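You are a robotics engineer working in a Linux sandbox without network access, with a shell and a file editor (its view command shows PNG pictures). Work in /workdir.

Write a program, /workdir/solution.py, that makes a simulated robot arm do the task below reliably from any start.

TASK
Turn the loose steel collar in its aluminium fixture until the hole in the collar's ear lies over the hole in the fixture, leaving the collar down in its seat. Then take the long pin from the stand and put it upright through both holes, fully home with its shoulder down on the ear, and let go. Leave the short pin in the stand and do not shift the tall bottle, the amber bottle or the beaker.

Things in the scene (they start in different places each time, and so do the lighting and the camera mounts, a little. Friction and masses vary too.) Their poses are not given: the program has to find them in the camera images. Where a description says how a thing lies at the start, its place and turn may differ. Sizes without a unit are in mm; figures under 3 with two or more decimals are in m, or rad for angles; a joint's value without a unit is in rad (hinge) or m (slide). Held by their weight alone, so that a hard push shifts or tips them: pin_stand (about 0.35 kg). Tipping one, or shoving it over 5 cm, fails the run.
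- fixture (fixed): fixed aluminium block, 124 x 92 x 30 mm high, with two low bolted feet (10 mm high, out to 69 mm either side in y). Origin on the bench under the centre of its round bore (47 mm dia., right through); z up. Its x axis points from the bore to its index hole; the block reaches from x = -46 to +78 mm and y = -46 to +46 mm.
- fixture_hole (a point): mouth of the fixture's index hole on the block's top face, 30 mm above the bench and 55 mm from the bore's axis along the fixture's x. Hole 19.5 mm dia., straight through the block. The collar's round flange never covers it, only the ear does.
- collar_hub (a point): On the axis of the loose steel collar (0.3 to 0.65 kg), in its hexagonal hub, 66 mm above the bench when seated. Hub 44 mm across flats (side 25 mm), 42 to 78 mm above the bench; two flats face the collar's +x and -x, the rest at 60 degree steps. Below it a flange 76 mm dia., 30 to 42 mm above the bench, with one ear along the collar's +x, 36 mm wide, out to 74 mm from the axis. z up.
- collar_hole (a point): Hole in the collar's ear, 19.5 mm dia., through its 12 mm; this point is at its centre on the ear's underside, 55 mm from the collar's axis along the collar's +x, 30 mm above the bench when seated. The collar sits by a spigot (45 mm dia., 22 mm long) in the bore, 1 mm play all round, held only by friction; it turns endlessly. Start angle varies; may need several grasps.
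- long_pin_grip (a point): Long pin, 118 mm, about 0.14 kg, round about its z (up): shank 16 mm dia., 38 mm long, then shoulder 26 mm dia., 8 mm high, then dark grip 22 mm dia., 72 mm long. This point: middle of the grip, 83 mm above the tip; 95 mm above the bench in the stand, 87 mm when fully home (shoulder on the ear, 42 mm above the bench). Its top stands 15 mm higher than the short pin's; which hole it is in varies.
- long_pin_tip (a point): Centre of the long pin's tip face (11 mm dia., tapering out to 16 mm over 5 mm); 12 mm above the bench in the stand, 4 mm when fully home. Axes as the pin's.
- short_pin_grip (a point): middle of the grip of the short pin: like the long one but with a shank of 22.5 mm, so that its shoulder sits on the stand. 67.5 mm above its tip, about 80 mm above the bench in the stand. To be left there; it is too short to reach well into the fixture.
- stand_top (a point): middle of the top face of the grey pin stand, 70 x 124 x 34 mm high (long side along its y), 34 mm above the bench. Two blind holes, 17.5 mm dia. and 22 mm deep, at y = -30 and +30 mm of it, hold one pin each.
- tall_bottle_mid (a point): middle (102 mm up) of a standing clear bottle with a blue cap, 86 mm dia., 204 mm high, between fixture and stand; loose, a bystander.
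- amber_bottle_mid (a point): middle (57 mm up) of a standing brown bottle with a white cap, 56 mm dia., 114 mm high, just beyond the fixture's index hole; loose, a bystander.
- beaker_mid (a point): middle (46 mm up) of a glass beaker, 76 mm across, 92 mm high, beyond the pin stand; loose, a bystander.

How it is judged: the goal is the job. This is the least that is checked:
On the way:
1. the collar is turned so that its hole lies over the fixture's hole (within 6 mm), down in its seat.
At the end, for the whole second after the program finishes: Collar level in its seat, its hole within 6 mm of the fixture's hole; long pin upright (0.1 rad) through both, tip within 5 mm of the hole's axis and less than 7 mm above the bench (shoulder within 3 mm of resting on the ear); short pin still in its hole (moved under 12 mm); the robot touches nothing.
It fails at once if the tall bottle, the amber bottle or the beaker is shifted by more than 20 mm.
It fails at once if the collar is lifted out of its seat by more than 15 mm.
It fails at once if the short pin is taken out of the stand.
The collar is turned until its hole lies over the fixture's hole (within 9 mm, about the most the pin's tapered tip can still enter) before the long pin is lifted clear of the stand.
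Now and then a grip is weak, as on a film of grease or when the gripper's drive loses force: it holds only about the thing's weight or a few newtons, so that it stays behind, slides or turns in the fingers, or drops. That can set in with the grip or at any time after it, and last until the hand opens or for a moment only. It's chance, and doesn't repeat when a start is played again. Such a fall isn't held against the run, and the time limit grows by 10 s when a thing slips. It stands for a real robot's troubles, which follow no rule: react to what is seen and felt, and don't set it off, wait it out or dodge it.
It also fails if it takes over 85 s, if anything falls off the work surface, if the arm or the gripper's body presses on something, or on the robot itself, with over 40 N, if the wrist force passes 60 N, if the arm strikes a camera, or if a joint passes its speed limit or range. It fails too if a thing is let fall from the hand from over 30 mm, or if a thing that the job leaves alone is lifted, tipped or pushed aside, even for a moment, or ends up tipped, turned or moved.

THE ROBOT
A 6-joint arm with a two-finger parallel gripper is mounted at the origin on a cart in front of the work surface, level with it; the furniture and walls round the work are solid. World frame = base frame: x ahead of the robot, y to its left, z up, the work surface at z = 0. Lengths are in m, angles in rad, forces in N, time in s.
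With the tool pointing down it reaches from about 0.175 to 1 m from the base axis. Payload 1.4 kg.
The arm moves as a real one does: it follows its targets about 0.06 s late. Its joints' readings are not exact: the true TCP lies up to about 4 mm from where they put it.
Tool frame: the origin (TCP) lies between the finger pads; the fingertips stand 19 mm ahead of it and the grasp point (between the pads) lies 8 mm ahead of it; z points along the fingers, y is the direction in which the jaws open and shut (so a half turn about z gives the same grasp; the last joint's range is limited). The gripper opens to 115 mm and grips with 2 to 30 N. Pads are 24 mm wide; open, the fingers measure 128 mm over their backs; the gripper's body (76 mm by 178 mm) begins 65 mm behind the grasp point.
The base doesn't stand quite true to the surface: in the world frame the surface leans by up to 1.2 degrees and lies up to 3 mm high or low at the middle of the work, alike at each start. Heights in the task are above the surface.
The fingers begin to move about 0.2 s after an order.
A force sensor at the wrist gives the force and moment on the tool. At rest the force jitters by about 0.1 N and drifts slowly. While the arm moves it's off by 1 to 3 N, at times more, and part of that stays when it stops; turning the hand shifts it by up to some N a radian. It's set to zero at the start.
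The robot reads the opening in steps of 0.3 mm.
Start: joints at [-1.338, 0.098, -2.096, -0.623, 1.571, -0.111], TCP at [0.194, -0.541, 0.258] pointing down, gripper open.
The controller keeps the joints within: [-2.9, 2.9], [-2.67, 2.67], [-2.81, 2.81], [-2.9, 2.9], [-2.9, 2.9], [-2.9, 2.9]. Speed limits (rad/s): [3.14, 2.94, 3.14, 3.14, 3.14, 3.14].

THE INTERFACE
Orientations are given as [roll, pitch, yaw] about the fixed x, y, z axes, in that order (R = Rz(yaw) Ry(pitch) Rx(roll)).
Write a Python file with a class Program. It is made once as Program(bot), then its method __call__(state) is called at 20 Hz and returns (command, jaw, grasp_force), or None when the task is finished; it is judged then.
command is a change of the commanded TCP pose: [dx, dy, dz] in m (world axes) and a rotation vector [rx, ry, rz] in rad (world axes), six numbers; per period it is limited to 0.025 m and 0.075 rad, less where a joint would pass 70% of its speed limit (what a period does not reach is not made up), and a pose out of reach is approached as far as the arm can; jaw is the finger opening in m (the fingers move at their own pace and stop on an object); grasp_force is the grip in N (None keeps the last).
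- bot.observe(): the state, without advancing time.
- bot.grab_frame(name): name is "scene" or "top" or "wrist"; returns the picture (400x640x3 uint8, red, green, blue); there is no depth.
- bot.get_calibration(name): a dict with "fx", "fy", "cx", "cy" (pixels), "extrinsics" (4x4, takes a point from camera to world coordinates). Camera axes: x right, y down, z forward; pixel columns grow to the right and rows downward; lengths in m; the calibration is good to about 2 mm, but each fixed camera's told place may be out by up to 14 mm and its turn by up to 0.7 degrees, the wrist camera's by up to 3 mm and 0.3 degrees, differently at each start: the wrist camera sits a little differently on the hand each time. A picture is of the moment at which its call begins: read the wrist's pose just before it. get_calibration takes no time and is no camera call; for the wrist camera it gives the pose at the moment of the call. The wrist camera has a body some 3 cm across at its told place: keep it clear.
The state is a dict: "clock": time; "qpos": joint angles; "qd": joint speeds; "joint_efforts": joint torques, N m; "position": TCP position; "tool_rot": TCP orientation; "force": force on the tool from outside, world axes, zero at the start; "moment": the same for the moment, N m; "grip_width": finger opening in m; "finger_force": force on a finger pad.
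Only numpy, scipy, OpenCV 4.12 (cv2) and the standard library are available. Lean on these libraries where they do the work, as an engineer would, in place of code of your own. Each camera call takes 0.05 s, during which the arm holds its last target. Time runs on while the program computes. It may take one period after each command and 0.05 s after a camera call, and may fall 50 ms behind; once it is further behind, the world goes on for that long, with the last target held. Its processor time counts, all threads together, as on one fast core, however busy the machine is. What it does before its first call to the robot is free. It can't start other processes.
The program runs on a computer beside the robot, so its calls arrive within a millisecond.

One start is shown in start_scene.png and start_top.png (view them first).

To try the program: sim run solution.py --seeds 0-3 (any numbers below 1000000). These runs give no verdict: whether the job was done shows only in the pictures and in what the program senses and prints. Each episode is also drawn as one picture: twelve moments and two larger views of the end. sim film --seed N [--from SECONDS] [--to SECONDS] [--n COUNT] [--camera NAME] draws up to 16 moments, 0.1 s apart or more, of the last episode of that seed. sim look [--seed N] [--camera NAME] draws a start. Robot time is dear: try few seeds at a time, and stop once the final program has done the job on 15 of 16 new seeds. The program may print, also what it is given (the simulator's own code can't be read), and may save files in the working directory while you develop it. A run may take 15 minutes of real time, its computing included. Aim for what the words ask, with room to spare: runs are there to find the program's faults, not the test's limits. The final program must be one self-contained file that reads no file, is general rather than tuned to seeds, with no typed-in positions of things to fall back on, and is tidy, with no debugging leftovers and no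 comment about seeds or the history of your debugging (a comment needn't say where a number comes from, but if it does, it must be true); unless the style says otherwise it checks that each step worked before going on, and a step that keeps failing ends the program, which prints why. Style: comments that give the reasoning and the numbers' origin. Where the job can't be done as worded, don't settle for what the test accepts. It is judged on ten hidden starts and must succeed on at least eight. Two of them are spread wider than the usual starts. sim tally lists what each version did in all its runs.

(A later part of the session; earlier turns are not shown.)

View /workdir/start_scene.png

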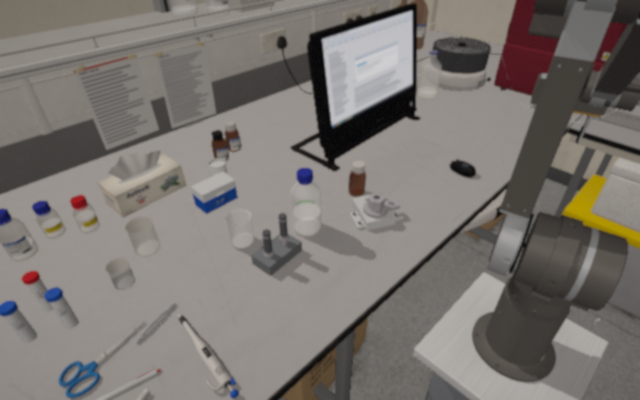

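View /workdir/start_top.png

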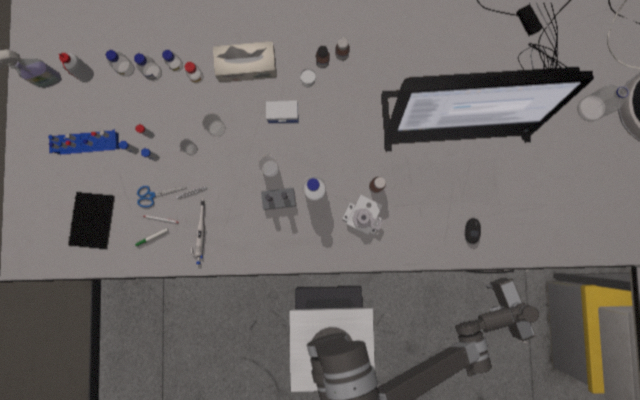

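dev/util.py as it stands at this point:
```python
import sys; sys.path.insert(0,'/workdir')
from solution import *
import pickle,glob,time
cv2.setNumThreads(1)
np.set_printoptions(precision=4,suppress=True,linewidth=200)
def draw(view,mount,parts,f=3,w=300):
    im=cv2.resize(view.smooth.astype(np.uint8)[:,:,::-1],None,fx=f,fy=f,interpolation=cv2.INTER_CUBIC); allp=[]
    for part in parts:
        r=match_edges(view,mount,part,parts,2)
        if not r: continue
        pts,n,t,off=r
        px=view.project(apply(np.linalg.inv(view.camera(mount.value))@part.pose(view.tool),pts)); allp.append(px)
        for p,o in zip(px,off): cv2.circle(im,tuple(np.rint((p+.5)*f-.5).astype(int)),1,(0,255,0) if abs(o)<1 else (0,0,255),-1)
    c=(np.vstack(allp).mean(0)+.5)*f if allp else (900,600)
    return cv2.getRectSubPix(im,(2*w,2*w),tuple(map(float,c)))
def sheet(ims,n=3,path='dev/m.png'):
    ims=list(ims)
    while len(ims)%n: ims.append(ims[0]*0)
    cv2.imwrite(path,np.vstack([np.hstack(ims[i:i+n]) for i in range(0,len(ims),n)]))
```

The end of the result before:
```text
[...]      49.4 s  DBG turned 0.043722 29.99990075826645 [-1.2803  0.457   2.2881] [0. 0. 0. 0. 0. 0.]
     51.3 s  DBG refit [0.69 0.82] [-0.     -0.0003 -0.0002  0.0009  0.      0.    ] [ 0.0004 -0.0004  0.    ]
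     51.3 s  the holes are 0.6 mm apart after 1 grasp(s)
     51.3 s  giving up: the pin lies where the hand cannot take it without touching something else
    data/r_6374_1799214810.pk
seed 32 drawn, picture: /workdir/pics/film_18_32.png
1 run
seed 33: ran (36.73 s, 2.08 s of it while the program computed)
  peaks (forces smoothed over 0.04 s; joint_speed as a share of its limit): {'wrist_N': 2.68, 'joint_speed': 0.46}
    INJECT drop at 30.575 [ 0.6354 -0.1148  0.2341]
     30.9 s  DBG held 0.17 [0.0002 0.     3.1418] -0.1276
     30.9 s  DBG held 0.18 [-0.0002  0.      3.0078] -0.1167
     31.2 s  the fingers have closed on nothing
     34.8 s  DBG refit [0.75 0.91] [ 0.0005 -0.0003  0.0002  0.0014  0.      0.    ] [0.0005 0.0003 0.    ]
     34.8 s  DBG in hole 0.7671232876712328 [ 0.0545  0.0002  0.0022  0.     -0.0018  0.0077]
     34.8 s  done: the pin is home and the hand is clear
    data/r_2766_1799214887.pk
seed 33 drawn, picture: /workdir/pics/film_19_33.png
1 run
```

```bash
cd /workdir; cat > dev/lq.py <<'E'
from util import *
sh,log,parts=pickle.load(open(sys.argv[1],'rb'))
for st,t,j in log:
    if float(sys.argv[2])<=st['clock']<=float(sys.argv[3]): print(f"{st['clock']:.2f}",t.round(2),(hand_vector(tool_pose(st))-t).round(3),st['qpos'].round(2),st['qd'].round(1),round(arm_shape(tool_pose(st))[1],2))
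E
python3 dev/lq.py data/r_6610_1799214716.pk 40 64 | awk 'NR%8==0'; sim film --seed 31 --from 30 --to 62 --n 16 --camera scene
```

View /workdir/pics/film_18_32.png

```text
40.81 [ 0.43  0.1   0.18  0.02 -0.01 -0.02] [ 0.001  0.001  0.004 -0.01  -0.007 -0.003] [ 0.09 -0.04 -2.48 -0.89  1.55  0.08] [-0.   0.  -0.  -0.1  0.1 -0.1] 0.08
41.21 [ 0.43  0.1   0.18  0.16  0.08 -0.07] [ 0.001  0.002  0.001 -0.049 -0.034  0.02 ] [ 0.06 -0.04 -2.51 -0.96  1.61 -0.05] [-0.2 -0.  -0.2 -0.3  0.3 -0.6] -0.05
41.61 [ 0.42  0.09  0.17  0.43  0.26 -0.18] [ 0.002  0.002  0.003 -0.077 -0.052  0.029] [-0.03 -0.02 -2.6  -1.15  1.78 -0.36] [-0.3  0.1 -0.2 -0.6  0.5 -1. ] -0.36
42.01 [ 0.42  0.08  0.17  0.73  0.47 -0.31] [ 0.002  0.002  0.002 -0.075 -0.051  0.028] [-0.16  0.05 -2.68 -1.39  2.02 -0.76] [-0.3  0.3 -0.2 -0.6  0.6 -1. ] -0.76
42.41 [ 0.41  0.08  0.17  0.95  0.61 -0.4 ] [ 0.001  0.001  0.001 -0.045 -0.03   0.017] [-0.26  0.17 -2.74 -1.59  2.23 -1.08] [-0.2  0.3 -0.1 -0.4  0.4 -0.6] -1.08
42.81 [ 0.41  0.07  0.17  1.03  0.67 -0.43] [ 0.    -0.     0.001 -0.008 -0.004  0.002] [-0.31  0.24 -2.75 -1.68  2.32 -1.23] [-0.   0.1 -0.  -0.1  0.1 -0.1] -1.23
43.21 [ 0.41  0.07  0.08  1.03  0.67 -0.43] [ 0.001 -0.     0.031  0.006 -0.001 -0.01 ] [-0.31  0.57 -2.72 -1.99  2.33 -1.24] [-0.   1.8  0.3 -1.3 -0.  -0. ] -1.24
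43.61 [ 0.41  0.07  0.07  1.03  0.67 -0.43] [ 0.001 -0.     0.003  0.003  0.    -0.006] [-0.31  0.77 -2.68 -2.14  2.33 -1.24] [-0.  -0.1 -0.  -0.   0.  -0. ] -1.24
44.01 [ 0.41  0.08  0.07  1.02  0.67 -0.42] [-0.    -0.     0.001 -0.001  0.001 -0.002] [-0.31  0.79 -2.67 -2.14  2.33 -1.24] [-0.  0.  0. -0.  0.  0.] -1.24
44.41 [ 0.41  0.07  0.07  1.03  0.67 -0.43] [ 0.001 -0.     0.002  0.002 -0.    -0.004] [-0.31  0.78 -2.67 -2.14  2.33 -1.24] [ 0.  0.  0. -0.  0.  0.] -1.24
44.81 [ 0.41  0.07  0.04  1.03  0.67 -0.43] [ 0.     0.     0.015  0.002  0.    -0.003] [-0.31  0.85 -2.65 -2.19  2.33 -1.24] [-0.   0.5  0.2 -0.4  0.   0. ] -1.24
45.21 [ 0.41  0.07  0.02  1.03  0.67 -0.43] [-0.001  0.001 -0.001 -0.001  0.003  0.003] [-0.31  1.   -2.6  -2.28  2.33 -1.24] [-0.  0.  0. -0. -0. -0.] -1.24
45.61 [ 0.41  0.07  0.02  1.03  0.67 -0.43] [ 0.001 -0.001  0.002  0.002  0.    -0.005] [-0.31  1.   -2.6  -2.28  2.33 -1.24] [-0.  0. -0.  0. -0.  0.] -1.24
46.01 [ 0.41  0.07  0.02  1.03  0.67 -0.43] [-0.001 -0.    -0.    -0.002  0.001  0.001] [-0.31  1.   -2.6  -2.28  2.33 -1.24] [ 0. -0.  0. -0.  0. -0.] -1.24
46.41 [ 0.41  0.07  0.02  1.03  0.67 -0.43] [-0.    -0.     0.    -0.     0.001 -0.   ] [-0.31  1.   -2.6  -2.28  2.33 -1.24] [ 0. -0.  0. -0.  0.  0.] -1.24
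46.86 [ 0.41  0.08  0.03  1.03  0.67 -0.43] [ 0.    -0.    -0.006 -0.001  0.001  0.   ] [-0.31  0.98 -2.61 -2.27  2.33 -1.24] [-0.  -0.2 -0.1  0.1  0.   0. ] -1.24
47.31 [ 0.41  0.08  0.04  1.03  0.67 -0.43] [-0.    -0.    -0.007 -0.001  0.001  0.001] [-0.31  0.94 -2.62 -2.25  2.33 -1.24] [ 0.  -0.1 -0.   0.1 -0.   0. ] -1.24
47.71 [ 0.41  0.08  0.06  1.03  0.67 -0.43] [ 0.    -0.    -0.009  0.     0.001 -0.001] [-0.31  0.87 -2.64 -2.21  2.33 -1.24] [-0.  -0.1 -0.   0.1 -0.  -0. ] -1.24
48.11 [ 0.41  0.08  0.2   1.03  0.67 -0.43] [-0.003  0.001 -0.054 -0.007  0.004  0.012] [-0.31  0.37 -2.75 -1.79  2.33 -1.24] [-0.  -2.2 -0.2  1.9 -0.  -0. ] -1.24
48.51 [ 0.41  0.08  0.3   1.03  0.67 -0.43] [ 0.    -0.    -0.017  0.011 -0.003 -0.016] [-0.31 -0.32 -2.7  -1.09  2.33 -1.23] [ 0.  -0.6  0.2  0.8  0.   0. ] -1.23
48.91 [ 0.41  0.07  0.3   0.99  0.66 -0.43] [-0.001  0.001 -0.018  0.011  0.005  0.009] [-0.31 -0.33 -2.69 -1.04  2.33 -1.21] [-0.   0.   0.  -0.  -0.   0.1] -1.21
49.31 [ 0.42  0.07  0.3   0.89  0.65 -0.44] [-0.001  0.002 -0.015  0.035  0.006  0.003] [-0.31 -0.33 -2.68 -1.06  2.32 -1.13] [-0.   0.1  0.  -0.1 -0.   0.3] -1.13
49.71 [ 0.43  0.06  0.3   0.69  0.62 -0.46] [-0.002  0.003 -0.015  0.059  0.008  0.005] [-0.32 -0.29 -2.67 -1.09  2.31 -0.97] [-0.   0.1  0.  -0.1 -0.   0.5] -0.97
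50.11 [ 0.44  0.04  0.3   0.4   0.59 -0.49] [-0.004  0.004 -0.015  0.083  0.011  0.007] [-0.34 -0.25 -2.65 -1.14  2.28 -0.71] [-0.   0.1  0.1 -0.2 -0.1  0.8] -0.71
50.51 [ 0.46  0.02  0.3   0.03  0.54 -0.52] [-0.005  0.005 -0.015  0.103  0.013  0.008] [-0.35 -0.18 -2.62 -1.21  2.25 -0.37] [-0.   0.2  0.1 -0.2 -0.1  1. ] -0.37
50.91 [ 0.48  0.    0.3  -0.4   0.48 -0.56] [-0.005  0.006 -0.015  0.117  0.015  0.01 ] [-0.37 -0.11 -2.58 -1.29  2.22  0.05] [-0.   0.2  0.1 -0.2 -0.1  1.1] 0.05
51.31 [ 0.51 -0.02  0.3  -0.87  0.42 -0.6 ] [-0.006  0.006 -0.015  0.123  0.015  0.011] [-0.39 -0.03 -2.53 -1.37  2.18  0.5 ] [-0.   0.2  0.1 -0.2 -0.1  1.2] 0.5
51.71 [ 0.53 -0.05  0.3  -1.35  0.36 -0.64] [-0.005  0.006 -0.015  0.121  0.015  0.011] [-0.4   0.05 -2.48 -1.45  2.14  0.97] [-0.   0.2  0.1 -0.2 -0.1  1.2] 0.97
52.11 [ 0.56 -0.07  0.3  -1.79  0.3  -0.68] [-0.005  0.005 -0.015  0.111  0.014  0.011] [-0.42  0.13 -2.43 -1.53  2.11  1.42] [-0.   0.2  0.1 -0.2 -0.1  1.1] 1.42
52.51 [ 0.58 -0.09  0.3  -2.18  0.26 -0.72] [-0.004  0.005 -0.015  0.095  0.012  0.01 ] [-0.43  0.19 -2.38 -1.59  2.08  1.82] [-0.   0.1  0.1 -0.1 -0.1  0.9] 1.82
52.91 [ 0.59 -0.11  0.3  -2.49  0.22 -0.75] [-0.003  0.003 -0.015  0.073  0.009  0.009] [-0.43  0.25 -2.34 -1.64  2.05  2.15] [-0.   0.1  0.1 -0.1 -0.1  0.7] 2.15
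53.31 [ 0.6  -0.12  0.3  -2.71  0.19 -0.77] [-0.002  0.002 -0.015  0.048  0.007  0.007] [-0.44  0.28 -2.3  -1.67  2.04  2.39] [-0.   0.1  0.1 -0.1 -0.   0.5] 2.39
53.71 [ 0.61 -0.13  0.3  -2.84  0.17 -0.78] [-0.     0.001 -0.016  0.024  0.004  0.005] [-0.44  0.31 -2.28 -1.69  2.03  2.54] [-0.   0.   0.  -0.  -0.   0.3] 2.54
54.11 [ 0.61 -0.13  0.3  -2.89  0.16 -0.78] [ 0.    -0.    -0.015  0.007  0.001  0.002] [-0.44  0.32 -2.27 -1.7   2.02  2.6 ] [-0.   0.   0.  -0.  -0.   0.1] 2.6
54.51 [ 0.61 -0.13  0.28 -2.9   0.16 -0.78] [ 0.001 -0.     0.004  0.002 -0.002 -0.004] [-0.44  0.33 -2.27 -1.72  2.02  2.62] [ 0.   0.2  0.  -0.3  0.  -0. ] 2.62
54.91 [ 0.61 -0.13  0.24 -2.9   0.16 -0.78] [ 0.    -0.    -0.021 -0.003  0.003  0.011] [-0.44  0.48 -2.27 -1.86  2.02  2.62] [ 0. -0.  0. -0. -0. -0.] 2.62
55.36 [ 0.61 -0.13  0.23 -2.9   0.16 -0.78] [ 0.001 -0.    -0.     0.002 -0.003 -0.004] [-0.44  0.47 -2.27 -1.86  2.02  2.62] [-0.   0.1  0.  -0.2  0.   0. ] 2.62
55.76 [ 0.61 -0.13  0.16 -2.9   0.17 -0.79] [ 0.     0.    -0.004 -0.001  0.     0.005] [-0.45  0.68 -2.24 -2.04  2.02  2.62] [-0.   0.5  0.1 -0.4  0.  -0. ] 2.62
56.16 [ 0.61 -0.13  0.16 -2.9   0.17 -0.79] [ 0.002 -0.001 -0.012  0.002 -0.002 -0.004] [-0.45  0.72 -2.23 -2.07  2.03  2.62] [ 0. -0.  0. -0. -0.  0.] 2.62
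56.61 [ 0.61 -0.13  0.15 -2.9   0.16 -0.79] [-0.    -0.    -0.018 -0.001  0.001  0.006] [-0.45  0.75 -2.23 -2.09  2.02  2.61] [ 0. -0.  0.  0. -0. -0.] 2.61
57.01 [ 0.61 -0.13  0.16 -2.9   0.17 -0.78] [ 0.002 -0.001 -0.005  0.005 -0.005 -0.012] [-0.45  0.69 -2.24 -2.06  2.02  2.61] [ 0.  0.  0.  0. -0.  0.] 2.61
57.41 [ 0.61 -0.13  0.16 -2.9   0.16 -0.79] [-0.001  0.    -0.022 -0.004  0.004  0.013] [-0.45  0.71 -2.24 -2.06  2.02  2.61] [-0.  -0.1 -0.  -0.  -0.   0. ] 2.61
57.81 [ 0.61 -0.13  0.15 -2.9   0.16 -0.79] [ 0.001 -0.    -0.012 -0.001 -0.     0.002] [-0.45  0.72 -2.23 -2.08  2.02  2.61] [-0.   0.1  0.  -0.1  0.   0. ] 2.61
58.21 [ 0.61 -0.13  0.14 -2.9   0.16 -0.79] [ 0.001 -0.    -0.012  0.    -0.     0.001] [-0.45  0.75 -2.23 -2.1   2.03  2.61] [-0.   0.1  0.  -0.1  0.  -0. ] 2.61
58.61 [ 0.61 -0.13  0.13 -2.9   0.16 -0.79] [ 0.001 -0.    -0.012  0.    -0.     0.001] [-0.45  0.78 -2.22 -2.12  2.03  2.61] [-0.   0.1  0.  -0.1 -0.  -0. ] 2.61
59.01 [ 0.61 -0.13  0.12 -2.9   0.16 -0.79] [ 0.001 -0.    -0.013  0.    -0.     0.001] [-0.45  0.82 -2.21 -2.14  2.03  2.61] [ 0.   0.1  0.  -0.   0.  -0. ] 2.61
59.41 [ 0.61 -0.13  0.12 -2.9   0.16 -0.79] [ 0.001 -0.    -0.013  0.002  0.    -0.003] [-0.45  0.83 -2.2  -2.16  2.03  2.61] [-0.  0.  0. -0.  0. -0.] 2.61
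60.09 [ 0.61 -0.13  0.12 -2.9   0.16 -0.79] [ 0.001 -0.001 -0.014  0.001 -0.    -0.001] [-0.45  0.83 -2.2  -2.15  2.03  2.61] [ 0.  0.  0.  0.  0. -0.] 2.61
60.49 [ 0.61 -0.13  0.13 -2.9   0.16 -0.79] [ 0.001 -0.    -0.027 -0.     0.     0.003] [-0.45  0.83 -2.2  -2.15  2.03  2.61] [-0.  -0.  -0.   0.1 -0.   0. ] 2.61
60.89 [ 0.61 -0.13  0.18 -2.9   0.16 -0.79] [ 0.001 -0.001 -0.008  0.003 -0.004 -0.008] [-0.45  0.65 -2.25 -2.03  2.03  2.61] [ 0.  -0.1  0.   0.   0.  -0. ] 2.61
61.29 [ 0.61 -0.13  0.18 -2.86  0.14 -0.68] [ 0.    -0.001 -0.022 -0.025  0.015 -0.048] [-0.44  0.63 -2.25 -1.94  1.99  2.58] [ 0.1 -0.3 -0.   0.7 -0.3 -0.3] 2.58
61.69 [ 0.61 -0.14  0.18 -2.72  0.05 -0.32] [-0.001  0.001 -0.02  -0.041  0.026 -0.097] [-0.39  0.43 -2.22 -1.43  1.79  2.41] [ 0.2 -0.5  0.3  1.6 -0.6 -0.4] 2.41
62.09 [ 0.61 -0.14  0.19 -2.62 -0.02 -0.04] [ 0.001 -0.    -0.017 -0.018  0.012 -0.042] [-0.34  0.35 -2.08 -0.93  1.59  2.3 ] [ 0.1 -0.   0.3  0.8 -0.3 -0.1] 2.3
62.49 [ 0.61 -0.14  0.19 -2.61 -0.02 -0.01] [ 0.    -0.001 -0.016 -0.001  0.     0.004] [-0.33  0.34 -2.04 -0.83  1.55  2.28] [ 0. -0.  0. -0. -0.  0.] 2.28
62.94 [ 0.61 -0.14  0.19 -2.4  -0.02 -0.01] [-0.001  0.001 -0.014 -0.1   -0.001  0.001] [-0.32  0.34 -2.04 -0.83  1.55  2.18] [ 0.   0.   0.   0.   0.  -0.8] 2.18
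63.34 [ 0.62 -0.15  0.19 -1.88 -0.02 -0.01] [-0.001  0.002 -0.014 -0.125 -0.001 -0.   ] [-0.33  0.36 -2.01 -0.82  1.55  1.68] [-0.   0.   0.1  0.  -0.  -1.3] 1.68
63.74 [ 0.62 -0.15  0.19 -1.71 -0.02 -0.01] [ 0.001  0.001 -0.014 -0.004 -0.002 -0.   ] [-0.33  0.37 -2.   -0.81  1.55  1.38] [-0.   0.   0.   0.  -0.  -0.1] 1.38
picture: /workdir/pics/part_2_31.png
```

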